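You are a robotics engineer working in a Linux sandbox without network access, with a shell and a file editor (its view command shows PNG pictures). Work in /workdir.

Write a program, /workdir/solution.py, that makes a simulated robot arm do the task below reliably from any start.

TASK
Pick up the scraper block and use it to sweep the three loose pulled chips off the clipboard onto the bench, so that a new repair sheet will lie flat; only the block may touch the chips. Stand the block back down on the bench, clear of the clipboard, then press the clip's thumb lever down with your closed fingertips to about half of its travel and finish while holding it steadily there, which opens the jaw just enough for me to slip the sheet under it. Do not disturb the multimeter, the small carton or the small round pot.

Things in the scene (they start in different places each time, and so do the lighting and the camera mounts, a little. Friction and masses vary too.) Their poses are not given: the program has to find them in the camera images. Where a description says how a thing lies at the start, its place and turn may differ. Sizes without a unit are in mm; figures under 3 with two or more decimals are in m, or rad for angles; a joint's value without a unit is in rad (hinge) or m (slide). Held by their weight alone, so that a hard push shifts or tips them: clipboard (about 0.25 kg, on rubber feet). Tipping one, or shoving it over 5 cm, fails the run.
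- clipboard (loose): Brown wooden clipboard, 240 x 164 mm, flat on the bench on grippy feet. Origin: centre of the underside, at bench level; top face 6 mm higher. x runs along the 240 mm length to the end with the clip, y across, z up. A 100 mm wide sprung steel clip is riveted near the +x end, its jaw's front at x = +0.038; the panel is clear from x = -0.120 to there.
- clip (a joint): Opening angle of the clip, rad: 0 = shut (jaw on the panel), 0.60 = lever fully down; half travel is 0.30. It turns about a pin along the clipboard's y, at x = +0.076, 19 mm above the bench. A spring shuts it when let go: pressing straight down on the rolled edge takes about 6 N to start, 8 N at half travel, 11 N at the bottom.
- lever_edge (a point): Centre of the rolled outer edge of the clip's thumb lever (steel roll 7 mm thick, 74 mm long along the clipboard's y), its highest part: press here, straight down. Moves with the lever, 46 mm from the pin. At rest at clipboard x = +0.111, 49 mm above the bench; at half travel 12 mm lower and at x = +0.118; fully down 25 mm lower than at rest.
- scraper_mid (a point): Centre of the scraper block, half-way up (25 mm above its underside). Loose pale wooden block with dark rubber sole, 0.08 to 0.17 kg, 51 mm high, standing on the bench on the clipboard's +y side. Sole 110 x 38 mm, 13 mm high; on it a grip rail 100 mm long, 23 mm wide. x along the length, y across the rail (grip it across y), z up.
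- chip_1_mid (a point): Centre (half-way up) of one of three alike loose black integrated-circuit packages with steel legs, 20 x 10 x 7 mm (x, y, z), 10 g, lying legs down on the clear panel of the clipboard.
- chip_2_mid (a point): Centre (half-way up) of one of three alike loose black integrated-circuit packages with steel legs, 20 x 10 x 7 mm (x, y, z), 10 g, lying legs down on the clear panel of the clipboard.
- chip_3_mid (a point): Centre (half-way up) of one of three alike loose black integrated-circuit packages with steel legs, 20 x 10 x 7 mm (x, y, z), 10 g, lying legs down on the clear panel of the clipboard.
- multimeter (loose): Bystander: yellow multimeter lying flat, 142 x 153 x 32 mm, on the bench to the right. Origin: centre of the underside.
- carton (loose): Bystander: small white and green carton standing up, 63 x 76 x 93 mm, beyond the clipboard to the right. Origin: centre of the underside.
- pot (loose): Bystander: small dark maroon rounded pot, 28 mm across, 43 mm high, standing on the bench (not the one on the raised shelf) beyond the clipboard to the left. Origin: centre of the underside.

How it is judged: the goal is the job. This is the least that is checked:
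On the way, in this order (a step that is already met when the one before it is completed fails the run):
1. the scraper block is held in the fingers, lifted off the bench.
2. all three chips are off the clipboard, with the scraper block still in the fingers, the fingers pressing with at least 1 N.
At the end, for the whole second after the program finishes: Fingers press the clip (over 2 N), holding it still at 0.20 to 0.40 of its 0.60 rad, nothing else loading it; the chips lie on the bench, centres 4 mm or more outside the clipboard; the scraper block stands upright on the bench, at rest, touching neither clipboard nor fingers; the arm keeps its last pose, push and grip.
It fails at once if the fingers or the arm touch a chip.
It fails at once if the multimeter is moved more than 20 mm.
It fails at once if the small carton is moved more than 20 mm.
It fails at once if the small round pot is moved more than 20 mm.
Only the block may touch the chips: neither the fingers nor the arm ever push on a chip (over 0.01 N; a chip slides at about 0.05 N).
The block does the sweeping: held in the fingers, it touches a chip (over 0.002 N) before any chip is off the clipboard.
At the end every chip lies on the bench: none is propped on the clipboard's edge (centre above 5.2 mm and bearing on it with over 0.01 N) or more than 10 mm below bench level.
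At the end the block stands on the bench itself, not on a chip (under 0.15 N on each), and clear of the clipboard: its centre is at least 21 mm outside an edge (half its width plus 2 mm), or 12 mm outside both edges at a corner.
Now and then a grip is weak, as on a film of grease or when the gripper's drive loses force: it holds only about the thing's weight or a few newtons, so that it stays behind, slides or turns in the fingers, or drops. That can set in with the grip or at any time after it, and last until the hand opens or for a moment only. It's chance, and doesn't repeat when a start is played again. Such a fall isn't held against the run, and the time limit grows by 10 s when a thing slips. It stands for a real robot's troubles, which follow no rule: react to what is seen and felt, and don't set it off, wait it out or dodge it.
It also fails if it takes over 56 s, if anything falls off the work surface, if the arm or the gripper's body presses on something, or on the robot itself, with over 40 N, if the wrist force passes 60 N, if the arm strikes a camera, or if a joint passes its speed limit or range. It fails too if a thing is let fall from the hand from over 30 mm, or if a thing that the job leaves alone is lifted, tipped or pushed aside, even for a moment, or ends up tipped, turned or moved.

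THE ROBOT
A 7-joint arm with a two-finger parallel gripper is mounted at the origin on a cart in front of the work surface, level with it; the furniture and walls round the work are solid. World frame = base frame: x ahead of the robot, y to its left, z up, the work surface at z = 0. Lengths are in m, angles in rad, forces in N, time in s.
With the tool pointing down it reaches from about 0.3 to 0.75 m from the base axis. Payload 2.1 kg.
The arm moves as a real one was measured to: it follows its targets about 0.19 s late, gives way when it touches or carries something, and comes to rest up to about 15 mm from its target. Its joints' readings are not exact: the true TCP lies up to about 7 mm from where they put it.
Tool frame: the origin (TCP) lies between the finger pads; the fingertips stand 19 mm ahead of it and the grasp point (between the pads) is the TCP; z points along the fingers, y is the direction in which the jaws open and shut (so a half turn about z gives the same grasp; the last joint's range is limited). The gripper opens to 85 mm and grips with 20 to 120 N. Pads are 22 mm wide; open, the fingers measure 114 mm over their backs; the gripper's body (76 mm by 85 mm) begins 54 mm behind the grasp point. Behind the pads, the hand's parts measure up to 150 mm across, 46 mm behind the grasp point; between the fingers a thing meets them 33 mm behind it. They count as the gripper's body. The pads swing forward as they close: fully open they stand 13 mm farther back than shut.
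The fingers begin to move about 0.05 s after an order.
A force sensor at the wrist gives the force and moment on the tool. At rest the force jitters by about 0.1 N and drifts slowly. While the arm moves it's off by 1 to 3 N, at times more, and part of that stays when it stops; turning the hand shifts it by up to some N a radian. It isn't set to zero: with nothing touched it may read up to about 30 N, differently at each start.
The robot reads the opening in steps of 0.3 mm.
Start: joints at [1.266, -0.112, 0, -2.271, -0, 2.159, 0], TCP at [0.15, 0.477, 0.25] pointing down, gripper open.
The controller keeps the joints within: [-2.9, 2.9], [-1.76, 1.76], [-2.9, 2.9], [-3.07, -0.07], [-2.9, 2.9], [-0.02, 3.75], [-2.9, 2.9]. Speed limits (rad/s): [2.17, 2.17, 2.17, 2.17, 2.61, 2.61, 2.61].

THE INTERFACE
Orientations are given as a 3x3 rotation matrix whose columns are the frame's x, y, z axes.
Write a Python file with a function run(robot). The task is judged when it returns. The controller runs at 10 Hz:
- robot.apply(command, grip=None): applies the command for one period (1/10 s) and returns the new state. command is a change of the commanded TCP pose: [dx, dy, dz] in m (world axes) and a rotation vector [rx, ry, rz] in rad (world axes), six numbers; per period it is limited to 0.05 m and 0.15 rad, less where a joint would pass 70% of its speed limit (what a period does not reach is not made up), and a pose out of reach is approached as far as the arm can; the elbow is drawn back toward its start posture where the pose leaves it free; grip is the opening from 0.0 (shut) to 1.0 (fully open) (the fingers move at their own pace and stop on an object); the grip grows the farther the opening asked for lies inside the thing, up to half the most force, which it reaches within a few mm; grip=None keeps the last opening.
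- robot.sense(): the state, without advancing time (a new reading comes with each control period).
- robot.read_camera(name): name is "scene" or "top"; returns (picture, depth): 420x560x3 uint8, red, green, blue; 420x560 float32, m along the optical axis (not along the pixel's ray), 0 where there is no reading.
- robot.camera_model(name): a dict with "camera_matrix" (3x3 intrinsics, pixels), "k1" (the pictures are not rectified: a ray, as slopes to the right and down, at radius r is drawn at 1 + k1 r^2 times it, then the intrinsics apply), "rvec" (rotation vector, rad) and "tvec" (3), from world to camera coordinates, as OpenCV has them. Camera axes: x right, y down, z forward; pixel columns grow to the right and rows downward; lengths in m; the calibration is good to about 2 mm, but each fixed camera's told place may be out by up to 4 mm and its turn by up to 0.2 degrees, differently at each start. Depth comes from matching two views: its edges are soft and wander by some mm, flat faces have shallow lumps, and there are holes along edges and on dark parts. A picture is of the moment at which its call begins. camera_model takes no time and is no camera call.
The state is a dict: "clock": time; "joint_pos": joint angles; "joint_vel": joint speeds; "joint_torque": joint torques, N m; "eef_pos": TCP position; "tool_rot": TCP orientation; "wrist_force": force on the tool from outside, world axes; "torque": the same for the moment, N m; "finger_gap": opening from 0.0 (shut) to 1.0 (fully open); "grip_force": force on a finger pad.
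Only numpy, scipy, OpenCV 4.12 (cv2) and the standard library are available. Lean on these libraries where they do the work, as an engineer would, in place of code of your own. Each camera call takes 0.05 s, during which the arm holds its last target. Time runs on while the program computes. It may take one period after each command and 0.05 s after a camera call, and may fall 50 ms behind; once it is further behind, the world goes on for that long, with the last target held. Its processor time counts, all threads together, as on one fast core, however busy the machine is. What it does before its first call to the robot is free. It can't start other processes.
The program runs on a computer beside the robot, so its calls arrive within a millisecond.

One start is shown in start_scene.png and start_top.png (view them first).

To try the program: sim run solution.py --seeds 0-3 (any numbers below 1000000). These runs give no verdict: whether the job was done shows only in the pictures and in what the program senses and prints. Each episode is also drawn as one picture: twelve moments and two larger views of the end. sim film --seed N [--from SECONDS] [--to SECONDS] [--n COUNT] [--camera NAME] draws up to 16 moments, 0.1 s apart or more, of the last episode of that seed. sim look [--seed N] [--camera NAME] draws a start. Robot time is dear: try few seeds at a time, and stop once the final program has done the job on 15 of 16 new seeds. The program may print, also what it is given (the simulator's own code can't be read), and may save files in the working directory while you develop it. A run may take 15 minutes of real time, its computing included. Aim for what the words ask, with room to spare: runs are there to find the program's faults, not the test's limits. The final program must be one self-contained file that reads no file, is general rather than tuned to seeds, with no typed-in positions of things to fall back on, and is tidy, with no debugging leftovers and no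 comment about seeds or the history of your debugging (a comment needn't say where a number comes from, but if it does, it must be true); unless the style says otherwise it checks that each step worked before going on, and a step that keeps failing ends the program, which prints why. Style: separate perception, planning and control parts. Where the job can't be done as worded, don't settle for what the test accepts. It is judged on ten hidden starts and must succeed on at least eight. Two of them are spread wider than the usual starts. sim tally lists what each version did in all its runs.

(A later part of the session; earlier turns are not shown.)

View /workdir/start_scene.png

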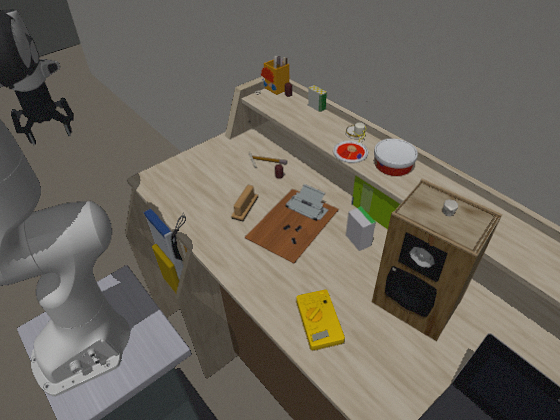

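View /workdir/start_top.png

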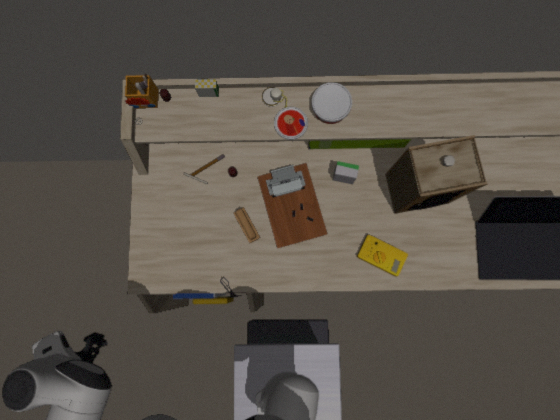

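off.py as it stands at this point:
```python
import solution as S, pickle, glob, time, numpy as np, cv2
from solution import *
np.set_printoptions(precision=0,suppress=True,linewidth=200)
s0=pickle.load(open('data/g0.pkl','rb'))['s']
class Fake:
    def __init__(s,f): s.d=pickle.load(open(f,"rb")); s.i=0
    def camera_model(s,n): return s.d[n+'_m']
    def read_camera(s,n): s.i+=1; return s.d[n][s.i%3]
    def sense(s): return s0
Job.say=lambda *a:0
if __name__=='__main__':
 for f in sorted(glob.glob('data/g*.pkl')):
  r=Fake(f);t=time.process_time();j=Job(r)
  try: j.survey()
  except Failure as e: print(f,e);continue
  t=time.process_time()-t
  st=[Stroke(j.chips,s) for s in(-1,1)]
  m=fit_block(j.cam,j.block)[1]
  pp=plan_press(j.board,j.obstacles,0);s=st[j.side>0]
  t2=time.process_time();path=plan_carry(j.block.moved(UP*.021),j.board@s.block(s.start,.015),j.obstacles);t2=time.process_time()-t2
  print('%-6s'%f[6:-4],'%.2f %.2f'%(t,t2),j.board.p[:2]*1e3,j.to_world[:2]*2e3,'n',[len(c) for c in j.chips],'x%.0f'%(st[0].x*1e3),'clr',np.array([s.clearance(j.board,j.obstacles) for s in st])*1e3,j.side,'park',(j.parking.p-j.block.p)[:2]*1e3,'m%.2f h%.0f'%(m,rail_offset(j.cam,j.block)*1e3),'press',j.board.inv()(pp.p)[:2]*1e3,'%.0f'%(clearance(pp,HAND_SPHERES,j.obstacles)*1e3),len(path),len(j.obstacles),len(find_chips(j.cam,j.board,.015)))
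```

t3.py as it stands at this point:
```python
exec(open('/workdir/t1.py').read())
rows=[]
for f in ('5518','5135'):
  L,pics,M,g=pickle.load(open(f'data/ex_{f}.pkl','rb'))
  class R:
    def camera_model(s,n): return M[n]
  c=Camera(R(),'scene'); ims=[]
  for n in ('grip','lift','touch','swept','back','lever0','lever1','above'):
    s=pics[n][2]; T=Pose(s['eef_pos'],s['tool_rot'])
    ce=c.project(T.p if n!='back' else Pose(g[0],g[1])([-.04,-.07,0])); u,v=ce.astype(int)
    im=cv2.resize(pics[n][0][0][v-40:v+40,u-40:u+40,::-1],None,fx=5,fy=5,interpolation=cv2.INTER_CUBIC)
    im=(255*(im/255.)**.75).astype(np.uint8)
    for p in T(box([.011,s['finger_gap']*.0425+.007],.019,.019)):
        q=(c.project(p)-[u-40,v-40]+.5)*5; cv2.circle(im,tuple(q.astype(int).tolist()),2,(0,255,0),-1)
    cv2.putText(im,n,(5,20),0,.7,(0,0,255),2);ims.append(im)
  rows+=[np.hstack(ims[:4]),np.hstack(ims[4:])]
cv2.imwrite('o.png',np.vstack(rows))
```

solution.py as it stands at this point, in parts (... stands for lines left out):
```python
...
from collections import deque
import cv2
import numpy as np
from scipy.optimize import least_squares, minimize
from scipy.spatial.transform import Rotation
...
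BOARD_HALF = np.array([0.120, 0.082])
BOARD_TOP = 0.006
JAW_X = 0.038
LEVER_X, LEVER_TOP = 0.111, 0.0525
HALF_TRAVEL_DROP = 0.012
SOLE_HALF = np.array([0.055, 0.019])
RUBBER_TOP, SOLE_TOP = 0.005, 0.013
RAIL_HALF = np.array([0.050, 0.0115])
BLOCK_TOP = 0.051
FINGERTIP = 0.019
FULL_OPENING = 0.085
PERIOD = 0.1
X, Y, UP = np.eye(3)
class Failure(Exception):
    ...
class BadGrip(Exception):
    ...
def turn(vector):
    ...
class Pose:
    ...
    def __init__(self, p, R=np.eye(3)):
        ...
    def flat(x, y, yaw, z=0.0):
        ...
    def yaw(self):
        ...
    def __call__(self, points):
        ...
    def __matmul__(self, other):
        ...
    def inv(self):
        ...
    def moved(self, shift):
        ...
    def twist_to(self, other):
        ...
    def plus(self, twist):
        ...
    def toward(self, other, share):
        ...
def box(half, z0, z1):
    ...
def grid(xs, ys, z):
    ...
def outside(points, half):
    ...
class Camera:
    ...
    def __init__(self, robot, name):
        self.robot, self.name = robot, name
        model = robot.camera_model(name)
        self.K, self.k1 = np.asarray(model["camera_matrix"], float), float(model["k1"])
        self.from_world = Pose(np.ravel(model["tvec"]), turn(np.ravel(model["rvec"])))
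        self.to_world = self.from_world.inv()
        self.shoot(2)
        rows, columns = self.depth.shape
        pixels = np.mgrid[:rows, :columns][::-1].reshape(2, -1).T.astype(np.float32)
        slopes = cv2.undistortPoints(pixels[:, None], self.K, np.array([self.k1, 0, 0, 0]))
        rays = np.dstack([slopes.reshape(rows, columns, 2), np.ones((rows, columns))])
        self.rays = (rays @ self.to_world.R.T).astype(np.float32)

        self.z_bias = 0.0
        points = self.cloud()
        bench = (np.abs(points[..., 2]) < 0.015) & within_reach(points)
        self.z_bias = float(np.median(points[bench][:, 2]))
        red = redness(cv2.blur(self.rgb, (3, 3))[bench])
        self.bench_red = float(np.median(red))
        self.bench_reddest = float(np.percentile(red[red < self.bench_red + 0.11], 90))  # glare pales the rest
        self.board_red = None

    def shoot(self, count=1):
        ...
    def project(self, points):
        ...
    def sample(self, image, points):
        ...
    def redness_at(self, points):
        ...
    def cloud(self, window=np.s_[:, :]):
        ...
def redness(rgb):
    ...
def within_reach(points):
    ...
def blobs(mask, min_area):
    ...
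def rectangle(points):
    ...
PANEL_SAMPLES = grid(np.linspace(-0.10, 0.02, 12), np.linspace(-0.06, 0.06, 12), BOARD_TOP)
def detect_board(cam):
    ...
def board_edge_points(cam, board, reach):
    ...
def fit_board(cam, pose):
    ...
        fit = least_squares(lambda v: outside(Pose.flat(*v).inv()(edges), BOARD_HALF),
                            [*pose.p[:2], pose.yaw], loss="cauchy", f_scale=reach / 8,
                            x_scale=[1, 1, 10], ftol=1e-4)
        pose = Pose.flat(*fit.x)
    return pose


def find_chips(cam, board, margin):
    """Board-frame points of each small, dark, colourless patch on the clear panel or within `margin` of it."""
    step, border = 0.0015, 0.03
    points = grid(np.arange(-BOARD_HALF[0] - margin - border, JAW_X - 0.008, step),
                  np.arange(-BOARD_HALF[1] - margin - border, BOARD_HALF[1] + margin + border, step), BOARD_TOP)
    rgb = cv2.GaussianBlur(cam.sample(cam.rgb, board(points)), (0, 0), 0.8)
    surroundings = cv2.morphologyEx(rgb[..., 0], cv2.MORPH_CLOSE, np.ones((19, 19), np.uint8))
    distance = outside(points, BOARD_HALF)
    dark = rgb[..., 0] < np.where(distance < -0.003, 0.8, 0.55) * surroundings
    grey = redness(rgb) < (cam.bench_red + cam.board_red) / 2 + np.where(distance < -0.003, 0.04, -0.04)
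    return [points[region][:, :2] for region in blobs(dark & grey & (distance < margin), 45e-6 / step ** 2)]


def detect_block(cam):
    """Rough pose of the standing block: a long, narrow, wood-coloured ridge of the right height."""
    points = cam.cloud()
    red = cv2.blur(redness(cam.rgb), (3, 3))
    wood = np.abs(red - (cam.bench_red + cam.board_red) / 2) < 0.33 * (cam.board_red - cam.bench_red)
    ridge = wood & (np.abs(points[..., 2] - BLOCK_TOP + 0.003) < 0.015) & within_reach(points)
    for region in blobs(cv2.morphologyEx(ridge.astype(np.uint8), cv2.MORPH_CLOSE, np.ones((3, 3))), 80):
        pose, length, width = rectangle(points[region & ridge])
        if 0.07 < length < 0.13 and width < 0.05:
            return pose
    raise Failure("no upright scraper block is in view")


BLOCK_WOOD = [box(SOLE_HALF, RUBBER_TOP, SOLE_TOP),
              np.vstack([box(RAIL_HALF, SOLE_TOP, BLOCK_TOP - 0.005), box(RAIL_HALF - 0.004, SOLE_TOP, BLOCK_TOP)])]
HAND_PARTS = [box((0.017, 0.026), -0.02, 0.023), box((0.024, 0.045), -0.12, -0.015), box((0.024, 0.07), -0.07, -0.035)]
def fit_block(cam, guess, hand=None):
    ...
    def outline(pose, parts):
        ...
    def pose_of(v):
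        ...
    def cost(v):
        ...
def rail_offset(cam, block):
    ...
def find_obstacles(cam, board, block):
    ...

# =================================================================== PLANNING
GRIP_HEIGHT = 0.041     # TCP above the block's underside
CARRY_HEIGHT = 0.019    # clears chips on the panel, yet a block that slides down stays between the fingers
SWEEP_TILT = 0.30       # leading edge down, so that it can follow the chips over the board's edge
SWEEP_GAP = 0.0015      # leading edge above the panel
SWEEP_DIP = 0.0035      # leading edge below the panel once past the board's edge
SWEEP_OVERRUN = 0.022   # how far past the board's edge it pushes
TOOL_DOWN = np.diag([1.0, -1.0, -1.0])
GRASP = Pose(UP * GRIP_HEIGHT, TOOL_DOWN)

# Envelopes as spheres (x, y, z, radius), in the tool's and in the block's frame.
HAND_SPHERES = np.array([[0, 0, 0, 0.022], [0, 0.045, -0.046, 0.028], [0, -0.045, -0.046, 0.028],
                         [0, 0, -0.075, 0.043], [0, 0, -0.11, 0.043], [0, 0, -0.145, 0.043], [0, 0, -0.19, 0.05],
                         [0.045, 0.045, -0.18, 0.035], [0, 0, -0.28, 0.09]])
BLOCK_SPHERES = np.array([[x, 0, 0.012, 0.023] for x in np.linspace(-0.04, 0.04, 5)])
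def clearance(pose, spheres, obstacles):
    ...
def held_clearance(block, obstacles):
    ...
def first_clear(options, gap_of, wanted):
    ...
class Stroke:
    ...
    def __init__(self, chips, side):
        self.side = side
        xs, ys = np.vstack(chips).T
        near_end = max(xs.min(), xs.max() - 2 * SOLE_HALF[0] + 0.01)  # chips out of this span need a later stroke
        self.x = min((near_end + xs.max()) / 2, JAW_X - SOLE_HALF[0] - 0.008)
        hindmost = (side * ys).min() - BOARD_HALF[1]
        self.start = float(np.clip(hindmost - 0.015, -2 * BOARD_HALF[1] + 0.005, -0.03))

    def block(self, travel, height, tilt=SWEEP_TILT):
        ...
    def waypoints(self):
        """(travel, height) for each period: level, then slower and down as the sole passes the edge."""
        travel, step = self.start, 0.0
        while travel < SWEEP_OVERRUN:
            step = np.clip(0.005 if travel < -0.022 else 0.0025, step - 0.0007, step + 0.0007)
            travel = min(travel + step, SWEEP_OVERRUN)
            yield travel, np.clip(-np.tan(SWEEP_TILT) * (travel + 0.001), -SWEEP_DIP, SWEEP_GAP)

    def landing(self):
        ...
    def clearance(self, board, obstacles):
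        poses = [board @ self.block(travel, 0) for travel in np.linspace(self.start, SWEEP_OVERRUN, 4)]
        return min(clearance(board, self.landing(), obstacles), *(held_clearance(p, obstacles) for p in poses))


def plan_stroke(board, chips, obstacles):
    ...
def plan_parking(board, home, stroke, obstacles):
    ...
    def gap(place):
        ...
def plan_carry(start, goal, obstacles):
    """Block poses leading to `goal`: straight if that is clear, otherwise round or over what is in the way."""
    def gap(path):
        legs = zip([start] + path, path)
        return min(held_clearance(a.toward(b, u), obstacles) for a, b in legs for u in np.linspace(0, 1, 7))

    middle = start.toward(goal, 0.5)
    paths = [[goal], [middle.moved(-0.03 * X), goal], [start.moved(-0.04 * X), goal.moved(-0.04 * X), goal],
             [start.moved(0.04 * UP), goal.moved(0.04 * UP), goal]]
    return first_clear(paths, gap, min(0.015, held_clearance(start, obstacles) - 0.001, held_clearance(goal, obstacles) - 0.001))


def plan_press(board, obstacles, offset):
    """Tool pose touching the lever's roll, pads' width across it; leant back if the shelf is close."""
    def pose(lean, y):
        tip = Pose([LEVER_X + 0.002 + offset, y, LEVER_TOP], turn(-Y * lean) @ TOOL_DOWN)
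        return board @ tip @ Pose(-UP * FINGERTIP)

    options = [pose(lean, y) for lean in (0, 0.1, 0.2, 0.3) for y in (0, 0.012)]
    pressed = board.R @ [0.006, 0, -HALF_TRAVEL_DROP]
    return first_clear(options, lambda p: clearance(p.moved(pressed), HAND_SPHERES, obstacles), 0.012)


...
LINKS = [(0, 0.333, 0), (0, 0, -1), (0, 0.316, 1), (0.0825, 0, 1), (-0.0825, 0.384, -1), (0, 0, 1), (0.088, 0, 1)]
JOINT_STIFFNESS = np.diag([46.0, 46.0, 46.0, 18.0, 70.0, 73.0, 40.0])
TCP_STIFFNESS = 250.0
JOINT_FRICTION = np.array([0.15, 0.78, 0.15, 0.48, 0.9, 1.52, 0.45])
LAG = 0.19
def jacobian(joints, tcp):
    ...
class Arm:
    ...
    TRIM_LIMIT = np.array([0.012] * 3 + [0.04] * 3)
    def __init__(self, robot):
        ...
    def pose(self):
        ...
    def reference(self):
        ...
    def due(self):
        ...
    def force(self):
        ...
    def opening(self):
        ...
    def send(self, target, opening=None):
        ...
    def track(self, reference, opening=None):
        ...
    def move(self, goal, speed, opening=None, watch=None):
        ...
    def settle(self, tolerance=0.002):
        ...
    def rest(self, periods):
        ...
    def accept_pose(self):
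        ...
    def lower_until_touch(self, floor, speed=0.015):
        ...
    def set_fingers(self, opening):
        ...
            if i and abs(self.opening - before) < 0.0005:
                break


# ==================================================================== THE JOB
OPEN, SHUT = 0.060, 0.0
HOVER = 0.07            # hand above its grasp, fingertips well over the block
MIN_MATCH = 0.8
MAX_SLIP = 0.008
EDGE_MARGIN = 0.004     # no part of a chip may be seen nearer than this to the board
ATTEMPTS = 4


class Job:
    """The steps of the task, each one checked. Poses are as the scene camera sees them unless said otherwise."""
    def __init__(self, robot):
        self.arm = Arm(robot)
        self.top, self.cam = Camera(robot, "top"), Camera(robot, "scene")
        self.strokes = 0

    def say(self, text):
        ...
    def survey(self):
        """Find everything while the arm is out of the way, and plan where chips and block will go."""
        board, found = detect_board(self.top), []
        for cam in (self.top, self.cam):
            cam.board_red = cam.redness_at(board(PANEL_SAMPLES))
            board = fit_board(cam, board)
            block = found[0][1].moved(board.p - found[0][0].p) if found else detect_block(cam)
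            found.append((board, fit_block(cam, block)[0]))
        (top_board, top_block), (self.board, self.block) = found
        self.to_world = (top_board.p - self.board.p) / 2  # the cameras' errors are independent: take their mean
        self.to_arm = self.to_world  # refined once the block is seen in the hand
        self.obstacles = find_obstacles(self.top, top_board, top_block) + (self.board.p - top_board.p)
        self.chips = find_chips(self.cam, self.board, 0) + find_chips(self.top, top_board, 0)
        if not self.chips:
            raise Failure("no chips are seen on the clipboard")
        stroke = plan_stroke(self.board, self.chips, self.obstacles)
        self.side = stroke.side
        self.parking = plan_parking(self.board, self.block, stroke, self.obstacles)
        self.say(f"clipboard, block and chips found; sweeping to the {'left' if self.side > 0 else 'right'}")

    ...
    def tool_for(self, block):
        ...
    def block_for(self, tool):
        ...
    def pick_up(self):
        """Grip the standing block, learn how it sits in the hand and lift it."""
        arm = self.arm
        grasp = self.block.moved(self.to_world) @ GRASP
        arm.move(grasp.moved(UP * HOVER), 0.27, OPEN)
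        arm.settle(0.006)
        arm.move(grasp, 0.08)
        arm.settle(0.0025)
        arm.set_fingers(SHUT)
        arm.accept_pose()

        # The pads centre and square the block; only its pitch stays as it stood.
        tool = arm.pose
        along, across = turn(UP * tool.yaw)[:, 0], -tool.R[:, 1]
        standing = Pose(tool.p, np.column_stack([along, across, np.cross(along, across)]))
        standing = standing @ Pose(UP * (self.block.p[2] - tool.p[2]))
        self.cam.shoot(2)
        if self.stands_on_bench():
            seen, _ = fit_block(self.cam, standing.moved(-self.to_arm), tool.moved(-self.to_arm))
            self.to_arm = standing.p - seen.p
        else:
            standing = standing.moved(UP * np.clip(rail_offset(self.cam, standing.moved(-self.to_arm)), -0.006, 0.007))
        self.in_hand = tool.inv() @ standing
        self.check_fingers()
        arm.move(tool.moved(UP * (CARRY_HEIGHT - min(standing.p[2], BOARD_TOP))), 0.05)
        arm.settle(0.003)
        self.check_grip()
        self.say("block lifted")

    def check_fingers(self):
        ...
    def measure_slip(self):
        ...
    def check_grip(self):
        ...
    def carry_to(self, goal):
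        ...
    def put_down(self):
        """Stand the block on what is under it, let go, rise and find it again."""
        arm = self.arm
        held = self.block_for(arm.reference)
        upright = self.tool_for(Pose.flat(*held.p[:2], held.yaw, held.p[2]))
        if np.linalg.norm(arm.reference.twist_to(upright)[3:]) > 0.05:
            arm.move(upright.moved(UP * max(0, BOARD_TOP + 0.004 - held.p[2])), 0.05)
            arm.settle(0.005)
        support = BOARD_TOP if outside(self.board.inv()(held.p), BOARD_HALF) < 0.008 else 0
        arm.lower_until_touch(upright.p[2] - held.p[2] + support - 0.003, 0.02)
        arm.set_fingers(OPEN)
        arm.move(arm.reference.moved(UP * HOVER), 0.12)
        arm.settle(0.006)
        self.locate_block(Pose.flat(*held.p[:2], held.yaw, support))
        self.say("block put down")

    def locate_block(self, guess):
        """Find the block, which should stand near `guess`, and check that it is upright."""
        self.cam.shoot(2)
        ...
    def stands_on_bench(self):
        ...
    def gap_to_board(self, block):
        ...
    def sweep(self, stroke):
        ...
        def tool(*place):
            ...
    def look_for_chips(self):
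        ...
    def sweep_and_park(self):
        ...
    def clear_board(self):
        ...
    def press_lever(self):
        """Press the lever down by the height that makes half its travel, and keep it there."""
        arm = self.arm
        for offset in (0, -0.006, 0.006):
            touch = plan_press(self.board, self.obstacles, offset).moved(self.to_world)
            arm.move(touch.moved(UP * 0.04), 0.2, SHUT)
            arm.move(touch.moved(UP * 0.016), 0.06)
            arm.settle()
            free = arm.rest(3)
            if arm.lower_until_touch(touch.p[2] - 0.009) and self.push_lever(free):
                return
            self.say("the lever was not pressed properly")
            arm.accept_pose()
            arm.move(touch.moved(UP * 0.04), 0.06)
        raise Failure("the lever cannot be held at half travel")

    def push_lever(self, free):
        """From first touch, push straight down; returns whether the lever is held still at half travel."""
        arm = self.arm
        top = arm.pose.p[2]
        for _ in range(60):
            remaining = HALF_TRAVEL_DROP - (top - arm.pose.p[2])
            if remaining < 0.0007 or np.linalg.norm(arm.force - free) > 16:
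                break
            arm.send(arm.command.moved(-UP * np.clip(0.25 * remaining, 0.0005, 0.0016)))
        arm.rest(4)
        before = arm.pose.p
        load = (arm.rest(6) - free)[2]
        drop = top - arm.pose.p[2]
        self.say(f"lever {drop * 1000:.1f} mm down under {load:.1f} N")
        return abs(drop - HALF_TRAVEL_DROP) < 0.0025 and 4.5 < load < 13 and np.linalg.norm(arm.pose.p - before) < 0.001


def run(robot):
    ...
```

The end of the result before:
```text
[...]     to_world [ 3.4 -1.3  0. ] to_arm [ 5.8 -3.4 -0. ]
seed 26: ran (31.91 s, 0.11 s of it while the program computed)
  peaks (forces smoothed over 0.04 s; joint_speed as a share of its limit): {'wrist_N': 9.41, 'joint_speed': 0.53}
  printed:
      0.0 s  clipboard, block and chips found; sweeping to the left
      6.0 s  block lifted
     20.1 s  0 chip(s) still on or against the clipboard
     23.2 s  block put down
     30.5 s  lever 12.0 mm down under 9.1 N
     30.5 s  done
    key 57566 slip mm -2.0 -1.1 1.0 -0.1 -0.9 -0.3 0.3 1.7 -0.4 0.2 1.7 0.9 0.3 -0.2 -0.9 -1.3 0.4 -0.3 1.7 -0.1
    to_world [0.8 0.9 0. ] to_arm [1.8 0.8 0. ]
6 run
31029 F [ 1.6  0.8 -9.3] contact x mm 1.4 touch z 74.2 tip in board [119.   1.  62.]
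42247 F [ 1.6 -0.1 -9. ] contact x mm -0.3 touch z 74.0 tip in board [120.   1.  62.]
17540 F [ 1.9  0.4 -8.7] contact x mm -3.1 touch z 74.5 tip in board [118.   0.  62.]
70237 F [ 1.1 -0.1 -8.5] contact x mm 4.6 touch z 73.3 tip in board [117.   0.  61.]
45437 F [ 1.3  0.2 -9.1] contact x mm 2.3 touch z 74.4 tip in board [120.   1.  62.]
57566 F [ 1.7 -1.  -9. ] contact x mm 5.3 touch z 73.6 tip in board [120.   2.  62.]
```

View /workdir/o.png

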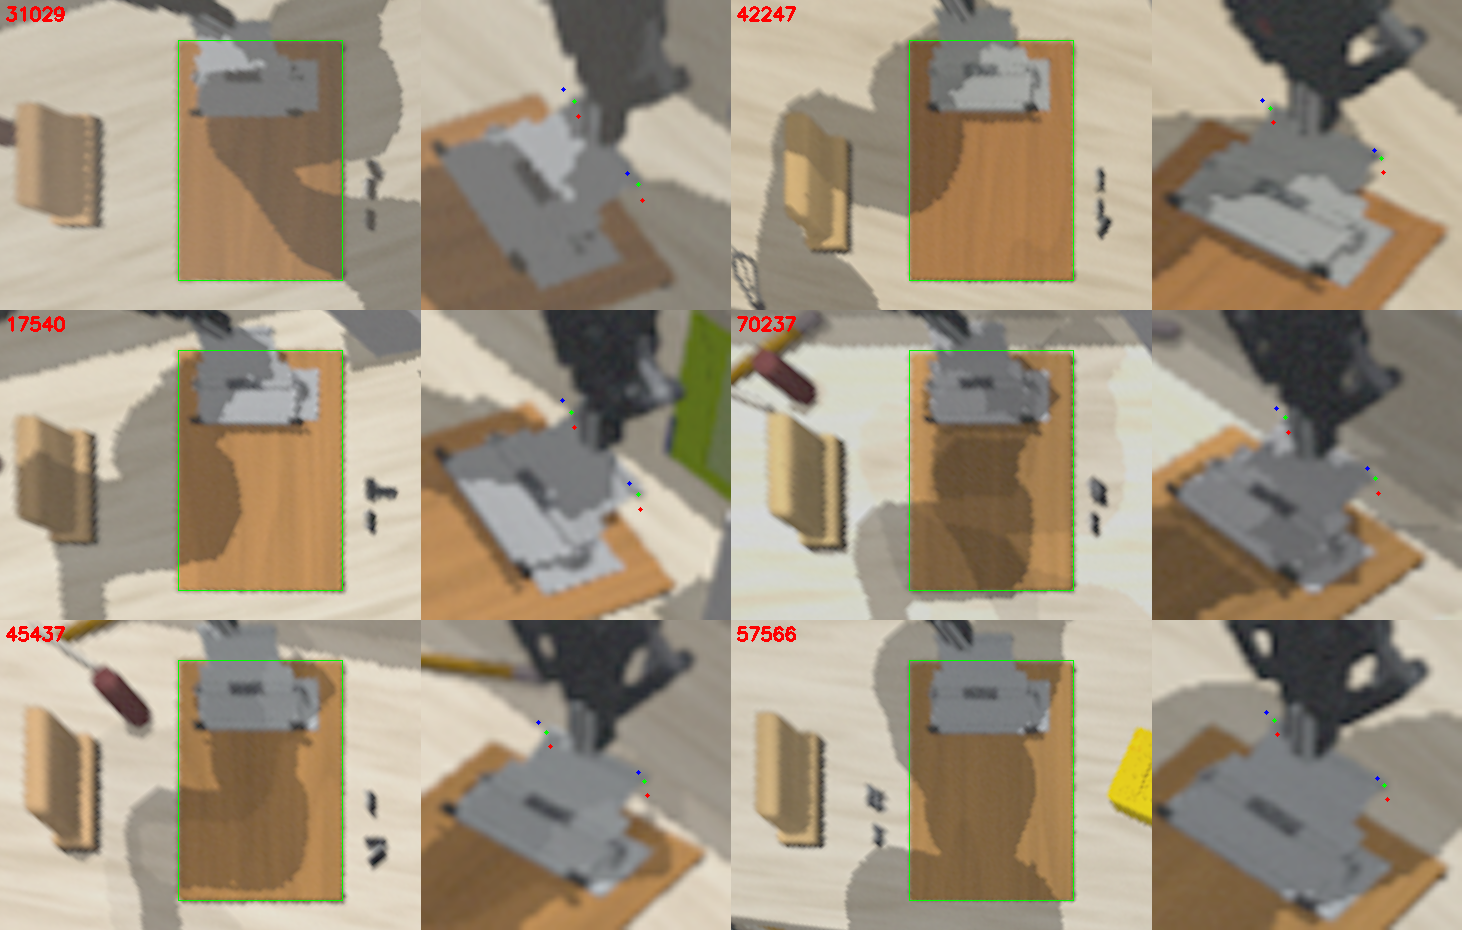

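```bash
cd /workdir; cat > t10.py <<'E'
from solution import *
import pickle,glob
ims=[]
def one(name,M,rgb,dep,info,B):
    class R:
        def camera_model(s,n): return M
        def read_camera(s,n): return rgb,dep.astype(np.float32)
    c=Camera(R(),'scene')
    c.board_red=info['board'] if info else c.redness_at(B(PANEL_SAMPLES))
    B=fit_board(c,B);ch=find_chips(c,B,.055)
    P=grid(np.arange(.06,-.18,-.001),np.arange(.15,-.15,-.001),.006);a=c.sample(c.rgb,B(P)).clip(0,255).astype(np.uint8)[...,::-1].copy()
    out=[]
    for x in ch:
        a[((.06-x[:,0])*1e3).astype(int).clip(0,239),((.15-x[:,1])*1e3).astype(int).clip(0,299)]=(0,0,255)
        v=c.sample(c.rgb,B(np.c_[x,np.full(len(x),.006)])[None])[0,:,0]
        out.append('n%d d%.0f R%.0f'%(len(x),1e3*np.percentile(outside(x,BOARD_HALF),10),np.median(v)))
    print(name,out);cv2.putText(a,name,(5,15),0,.5,(255,0,0));ims.append(a)
for f in('5518','5135'):
    L,pics,M,g=pickle.load(open(f'data/ex_{f}.pkl','rb'));one(f,M['scene'],*pics['back'][0],None,Pose(g[2],g[3]))
for f in sorted(glob.glob('data/r*.pkl')):
    L,pics,M,info=pickle.load(open(f,'rb'))
    for tag,rgb,dep,s,bp,bR in pics:
        if 'chip(s)' in tag or 'found' in tag: one(f[6:-4],M['scene'],rgb,dep,info,Pose(bp,bR))
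ims+=[ims[0]*0]*(-len(ims)%5);cv2.imwrite('o.png',np.vstack([np.hstack(ims[i:i+5]) for i in range(0,len(ims),5)]))
E
python3 t10.py
```

View /workdir/o.png

```text
5518 ['n68 d7 R68', 'n65 d22 R69', 'n64 d23 R69']
5135 ['n85 d-55 R56', 'n82 d-74 R50', 'n70 d-46 R46']
17408 ['n124 d41 R65', 'n101 d-61 R47', 'n98 d-49 R46', 'n98 d-69 R51']
17408 ['n110 d-61 R46', 'n108 d-43 R49', 'n96 d-69 R52']
17408 ['n176 d24 R62', 'n73 d26 R59']
17540 ['n92 d-53 R54', 'n80 d-78 R51', 'n77 d-58 R51']
17540 ['n184 d26 R54', 'n74 d26 R66']
26932 ['n85 d-61 R50', 'n81 d-64 R46', 'n74 d-64 R46', 'n24 d51 R59']
26932 ['n218 d19 R48']
31029 ['n109 d-81 R75', 'n101 d-65 R76', 'n99 d-58 R73']
31029 ['n145 d26 R71', 'n61 d26 R65']
42247 ['n90 d-55 R59', 'n89 d-69 R47', 'n73 d-46 R47']
42247 ['n130 d25 R60', 'n50 d26 R66']
45437 ['n92 d-62 R54', 'n90 d-58 R55', 'n82 d-52 R51']
45437 ['n191 d28 R64', 'n68 d26 R62']
57566 ['n96 d-50 R52', 'n85 d-61 R49', 'n80 d-75 R49']
57566 ['n106 d29 R48', 'n51 d29 R50']
70237 ['n78 d-53 R58', 'n77 d-61 R52', 'n58 d-81 R38', 'n41 d48 R59']
70237 ['n136 d20 R73', 'n64 d19 R62']
```

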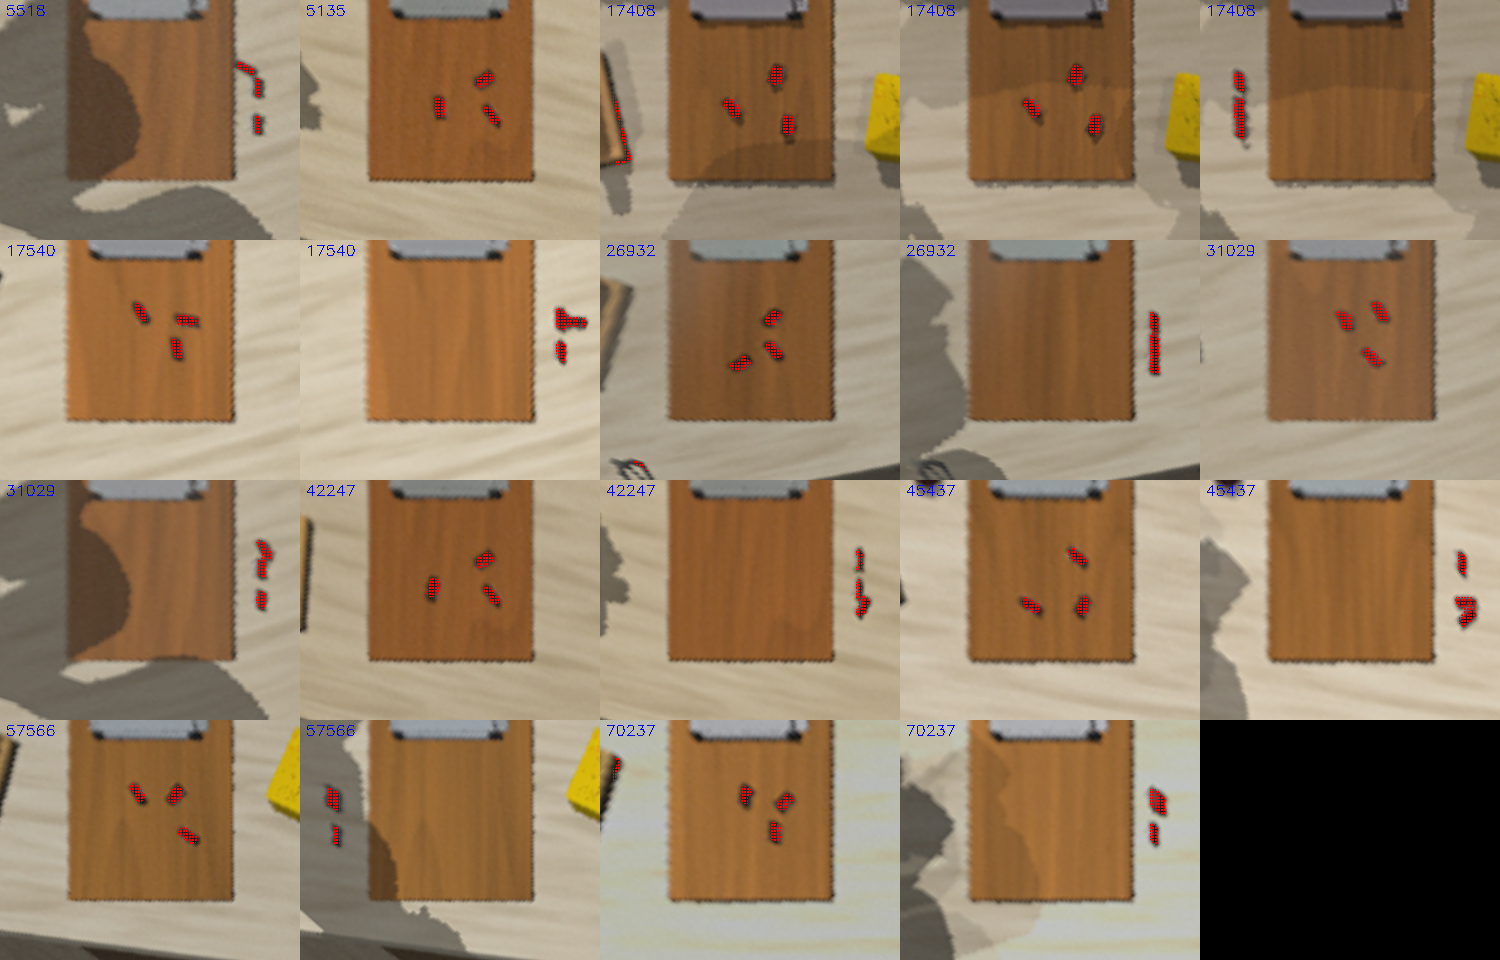

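```bash
cd /workdir; python3 - <<'E'
s=open('solution.py').read()
def rep(a,b):
    global s
    assert s.count(a)==1,a
    s=s.replace(a,b)
def cut(a,b,new):
    global s
    i=s.index(a);j=s.index(b,i);s=s[:i]+new+s[j:]
cut("def find_chips","def detect_block",'''def find_chips(cam, board, margin):
    """Board-frame points of each small, dark, colourless patch on the clear panel or within `margin` of it."""
    step, reach = 0.0015, BOARD_HALF + margin + 0.03
    points = grid(np.arange(-reach[0], JAW_X - 0.008, step), np.arange(-reach[1], reach[1], step), BOARD_TOP)
    rgb = cv2.GaussianBlur(cam.sample(cam.rgb, board(points)), (0, 0), 0.8)
    surroundings = cv2.morphologyEx(rgb[..., 0], cv2.MORPH_CLOSE, np.ones((19, 19), np.uint8))
    distance = outside(points, BOARD_HALF)
    on_panel = distance < -0.003  # off it, shadows are colourless too, so more is asked
    dark = rgb[..., 0] < np.where(on_panel, 0.8 * surroundings, np.minimum(0.55 * surroundings, 1.5 * cam.chip_level))
    grey = redness(rgb) < (cam.bench_red + cam.board_red) / 2 + np.where(on_panel, 0.04, -0.04)
    patches = [points[region] for region in blobs(dark & grey & (distance < margin), 45e-6 / step ** 2)]
    return [patch for patch in patches if 0.002 < np.linalg.svd(patch - patch.mean(axis=0))[1][1] * 3.5 / len(patch) ** 0.5]


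''')
rep("if 0.002 < np.linalg.svd(patch - patch.mean(axis=0))[1][1] * 3.5 / len(patch) ** 0.5]","if rectangle(patch)[2] > 0.0035]  # thinner ones are the edge's shadow")
rep("        self.board_red = None\n","        self.board_red = None\n        self.chip_level = np.inf\n")
rep('''        self.chips = find_chips(self.cam, self.board, 0) + find_chips(self.top, top_board, 0)
        if not self.chips:
            raise Failure("no chips are seen on the clipboard")
''','''        chips = find_chips(self.cam, self.board, 0)
        if not chips:
            raise Failure("no chips are seen on the clipboard")
        self.cam.chip_level = np.median(self.cam.sample(self.cam.rgb, self.board(np.vstack(chips)[None]))[..., 0])
        self.chips = chips + find_chips(self.top, top_board, 0)
''')
rep("xs, ys = np.vstack(chips).T","xs, ys, _ = np.vstack(chips).T")
rep('''-2 * BOARD_HALF[1] + 0.005, -0.03))
''','''-2 * BOARD_HALF[1] + 0.005, -0.03))
        self.run_up = hindmost - self.start
''')
rep('''        poses = [board @ self.block(travel, 0) for travel in np.linspace(self.start, SWEEP_OVERRUN, 4)]
        return min(clearance(board, self.landing(), obstacles), *(held_clearance(p, obstacles) for p in poses))
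''','''        """Least room that the stroke leaves: behind the chips, ahead of them, and round block and hand."""
        poses = [board @ self.block(travel, 0) for travel in np.linspace(self.start, SWEEP_OVERRUN, 4)]
        return min(self.run_up, clearance(board, self.landing(), obstacles),
                   *(held_clearance(pose, obstacles) for pose in poses))
''')
rep('''    return first_clear(paths, gap, min(0.015, held_clearance(start, obstacles) - 0.001, held_clearance(goal, obstacles) - 0.001))
''','''    at_ends = min(held_clearance(start, obstacles), held_clearance(goal, obstacles))
    return first_clear(paths, gap, min(0.015, at_ends - 0.001))
''')
rep('''            seen, _ = fit_block(self.cam, standing.moved(-self.to_arm), tool.moved(-self.to_arm))
            self.to_arm = standing.p - seen.p
''','''            seen, match = fit_block(self.cam, standing.moved(-self.to_arm), tool.moved(-self.to_arm))
            if match > MIN_MATCH:
                self.to_arm = standing.p - seen.p
''')
cut("        upright = self.tool_for(Pose.flat(*held","        self.locate_block(Pose.flat(",'''        support = BOARD_TOP if outside(self.board.inv()(held.p), BOARD_HALF) < 0.008 else 0
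        rest = Pose.flat(*held.p[:2], held.yaw, support)
        if arm.opening > RAIL_HALF[1]:  # otherwise the block has already left the fingers
            if held.R[2, 2] < np.cos(0.05):
                arm.move(self.tool_for(rest.moved(UP * 0.007)), 0.05)
                arm.settle(0.005)
            arm.lower_until_touch(self.tool_for(rest).p[2] - 0.003, 0.02)
            arm.set_fingers(OPEN)
        arm.move(self.tool_for(rest).moved(UP * HOVER), 0.12)
        arm.settle(0.006)
''')
rep("self.locate_block(Pose.flat(*held.p[:2], held.yaw, support))","self.locate_block(rest)")
rep("MIN_MATCH = 0.8","MIN_MATCH = 0.75")
rep("MAX_SLIP = 0.008","MAX_SLIP = 0.009")
rep('''        for _ in range(60):
            remaining''','''        for _ in range(60):
            if (arm.force - free)[2] < 3 and top - arm.pose.p[2] < 0.006:  # the spring has not yet given way
                top = max(arm.pose.p[2], floor)
            remaining''')
rep("if (arm.force - free)[2] < 3 and top - arm.pose.p[2] < 0.006:","if (arm.force - free)[2] < 3:")
rep("def push_lever(self, free):","def push_lever(self, free, floor):")
rep('''            if arm.lower_until_touch(touch.p[2] - 0.009) and self.push_lever(free):''','''            floor = touch.p[2] - 0.009
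            if arm.lower_until_touch(floor) and self.push_lever(free, floor):''')
rep('''        self.strokes = 0
''','''        self.board = self.block = self.parking = self.obstacles = None
        self.chips = None       # those still to be swept; None while not known
        self.side = None        # the board's edge that they go over
        self.strokes = 0
        self.to_world = None    # shift from the scene camera's positions to the best estimate of the true ones
        self.to_arm = None      # the same to the arm's own readings, learnt from the block in the hand
        self.in_hand = None     # the block in the tool's frame
''')
rep('''        self.to_world = (top_board.p - self.board.p) / 2  # the cameras' errors are independent: take their mean
        self.to_arm = self.to_world  # refined once the block is seen in the hand
''','''        self.to_arm = self.to_world = (top_board.p - self.board.p) / 2  # the two cameras err independently
''')
cut("        board, found = detect_board(self.top), []","        self.to_arm = self.to_world",'''        rough = detect_board(self.top)
        for cam in (self.top, self.cam):
            cam.board_red = cam.redness_at(rough(PANEL_SAMPLES))
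        top_board = fit_board(self.top, rough)
        top_block, _ = fit_block(self.top, detect_block(self.top))
        self.board = fit_board(self.cam, top_board)
        self.block, _ = fit_block(self.cam, top_block.moved(self.board.p - top_board.p))
''')
open('solution.py','w').write(s)
E
awk 'length>120{print FILENAME": "FNR}' solution.py; python3 off.py | grep -o ' n \[[^]]*\]\| -\?1 park' | tr '\n' ' '
cat > patch.py <<'E'
RIG={31029:(7.0,99),17408:(17.6,99),26932:(17.3,99)}
_run=S['run']
def _r(robot):
    key=int(abs(robot.camera_model('top')["tvec"][0])*1e8)%100000
    J=S['Job']
    if key in(42247,57566):   # first stroke stops short
        sw=J.sweep
        def sw2(self,st):
            S['SWEEP_OVERRUN']=-.002 if self.strokes==0 else .022;sw(self,st)
        J.sweep=sw2
    if key==17540:  # pretend that the shelf is 35 mm nearer
        pp=S['plan_press'];S['plan_press']=lambda b,o,off:pp(b,o-np.array([.03,0,0])*(o[:,2:]>.12),off)
    _run(robot)
S['run']=_r
E
sim run dev.py --seeds 0,1,21,25,12,26 | tee last.txt | grep -v drawn; python3 endv.py $(awk '/key/{print $2}' last.txt)
```

View /workdir/o.png

```text
solution.py: 508
 n [103, 103, 75, 63, 58, 50]  -1 park  n [90, 85, 73, 46, 44, 34]  -1 park  n [98, 88, 85, 54, 53, 45]  1 park  n [78, 71, 69, 57, 50, 47]  -1 park  n [107, 94, 94, 67, 65, 60]  1 park  n [86, 80, 76, 65, 65, 59]  -1 park  n [106, 100, 100, 61, 57, 51]  -1 park  n [108, 102, 90, 66, 58, 53]  -1 park  n [110, 101, 99, 37, 33, 33]  -1 park  n [84, 81, 76, 64, 56, 50]  -1 park  n [94, 91, 88, 49, 43, 40]  -1 park  n [93, 86, 78, 71, 61, 61]  -1 park  n [85, 83, 83, 54, 46, 44]  -1 park  n [89, 86, 81, 26, 26]  -1 park  n [92, 92, 86, 67, 55, 50]  -1 park  n [94, 85, 78, 61, 58, 49]  -1 park  n [69, 64, 62, 40, 33, 30]  -1 park  n [84, 82, 82, 63, 49, 37]  -1 park  n [80, 80, 80, 42, 39, 39]  -1 park  n [93, 88, 83, 64, 64, 62]  1 park  n [99, 80, 76, 52, 50, 46]  1 park  n [107, 105, 104, 67, 59, 55]  -1 park  n [77, 75, 58, 55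, 43, 41]  -1 park  n [106, 89, 86, 79, 71, 70]  -1 park  n [101, 96, 91, 77, 68, 66]  -1 park  n [124, 119, 111, 58, 51, 44]  -1 park  n [103, 96, 91, 48, 48, 45]  -1 park  n [100, 89, 88, 52, 36]  -1 park seed 0: ran (40.51 s, 0.11 s of it while the program computed)
  peaks (forces smoothed over 0.04 s; joint_speed as a share of its limit): {'wrist_N': 9.34, 'joint_speed': 0.39}
  printed:
      0.0 s  clipboard, block and chips found; sweeping to the right
      6.2 s  block lifted
    RIG slack at 7.0583
      7.4 s  gripping anew: the block has moved -19 mm in the fingers
      9.8 s  block put down
     13.3 s  block lifted
     14.9 s  3 chip(s) still on or against the clipboard
     28.6 s  0 chip(s) still on or against the clipboard
     31.7 s  block put down
     39.0 s  lever 12.1 mm down under 9.0 N
     39.0 s  done
    key 31029 slip mm 2.4 2.5 2.2 4.2 -3.4 -20.3 -18.8 -0.0 0.6 -0.7 1.1 1.4 2.3 0.7 0.9 3.4 0.9 1.3 -1.7 -0.2 0.5 1.6 3.6 3.4 2.3 1.2 -1.9 -0.9 0.5 -0.5 1.2 2.2 1.2 1.0 1.8
    to_world [1.9 0.1 0. ] to_arm [ 2.3  1.  -0. ]
seed 1: ran (29.5 s, 0.05 s of it while the program computed)
  peaks (forces smoothed over 0.04 s; joint_speed as a share of its limit): {'wrist_N': 9.23, 'joint_speed': 0.33}
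  printed:
      0.0 s  clipboard, block and chips found; sweeping to the right
      5.8 s  block lifted
     17.6 s  0 chip(s) still on or against the clipboard
     20.6 s  block put down
     28.1 s  lever 12.2 mm down under 8.9 N
     28.1 s  done
    key 42247 slip mm -1.4 -1.9 -0.5 -1.0 1.0 0.8 0.8 2.7 0.1 -0.7 0.5 -1.6 0.2 1.0 1.2 2.9 -1.1 0.0 -0.8
    to_world [-1.4  3.2  0. ] to_arm [ 0.5  1.3 -0. ]
seed 21: ran (31.47 s, 0.12 s of it while the program computed)
  peaks (forces smoothed over 0.04 s; joint_speed as a share of its limit): {'wrist_N': 8.45, 'joint_speed': 0.33}
  printed:
      0.0 s  clipboard, block and chips found; sweeping to the right
      6.4 s  block lifted
     19.6 s  0 chip(s) still on or against the clipboard
     22.8 s  block put down
     30.0 s  lever 12.2 mm down under 8.3 N
     30.0 s  done
    key 17540 slip mm -4.8 -2.5 -1.8 0.6 -0.1 1.4 -0.6 0.2 2.5 -0.3 0.5 2.3 1.4 0.8 -0.3 0.7 -2.4 -1.3 2.4 0.1 -1.9
    to_world [0.3 0.  0. ] to_arm [-0.1 -5.6  0. ]
seed 25: ran (38.18 s, 0.07 s of it while the program computed)
  peaks (forces smoothed over 0.04 s; joint_speed as a share of its limit): {'wrist_N': 9.28, 'joint_speed': 0.43}
  printed:
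      0.0 s  clipboard, block and chips found; sweeping to the left
      6.1 s  block lifted
    RIG slack at 17.625
     18.0 s  gripping anew: the block has moved -13 mm in the fingers
     21.3 s  block put down
     24.7 s  block lifted
     26.4 s  0 chip(s) still on or against the clipboard
     29.3 s  block put down
     36.7 s  lever 12.1 mm down under 9.0 N
     36.7 s  done
    key 17408 slip mm 1.3 0.4 1.2 0.8 2.4 1.7 1.2 0.8 -2.2 0.9 -0.7 -5.0 -13.3 -13.5 -2.6 -1.6 -0.5 -3.7 -3.7 -3.6 -2.9 -1.1
    to_world [0.8 2.8 0. ] to_arm [2.1 5.2 0. ]
seed 12: stopped at 56.00 s: out of time (56.0 s, 0.06 s of it while the program computed)
  peaks (forces smoothed over 0.04 s; joint_speed as a share of its limit): {'wrist_N': 9.3, 'joint_speed': 0.51}
  printed:
      0.0 s  clipboard, block and chips found; sweeping to the right
      6.0 s  block lifted
     10.8 s  gripping anew: the fingers press with only 6 N
     14.4 s  block put down
    RIG slack at 17.3583
     17.9 s  gripping anew: the block has moved -15 mm in the fingers
     21.1 s  block put down
     24.6 s  block lifted
     26.3 s  3 chip(s) still on or against the clipboard
     29.5 s  block put down
     33.0 s  block lifted
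     45.8 s  0 chip(s) still on or against the clipboard
     49.0 s  block put down
seed 26: ran (31.0 s)
  peaks (forces smoothed over 0.04 s; joint_speed as a share of its limit): {'wrist_N': 9.39, 'joint_speed': 0.52}
  printed:
      0.0 s  clipboard, block and chips found; sweeping to the left
      5.9 s  block lifted
     19.1 s  0 chip(s) still on or against the clipboard
     22.1 s  block put down
     29.6 s  lever 12.2 mm down under 9.1 N
     29.6 s  done
    key 57566 slip mm 0.6 0.2 2.8 -0.1 -1.4 0.6 -2.5 -0.2 1.3 -1.0 1.9 0.7 0.6 -0.2 0.2 0.4 -0.2 -0.6 0.6 0.4
    to_world [0.8 0.9 0. ] to_arm [ 2.   0.5 -0. ]
6 run
31029 F [ 1.8  0.4 -9. ] contact x mm -3.0 touch z 74.2 tip in board [120.   1.  62.]
42247 F [ 1.5 -0.1 -8.9] contact x mm 0.6 touch z 74.0 tip in board [120.   1.  62.]
17540 F [ 2.1  0.6 -8.1] contact x mm -1.4 touch z 73.7 tip in board [114.   0.  62.]
17408 F [ 1.6 -0.9 -9. ] contact x mm 1.9 touch z 74.0 tip in board [120.   2.  62.]
57566 F [ 1.8 -1.  -9.1] contact x mm 1.6 touch z 73.6 tip in board [120.   2.  61.]
```

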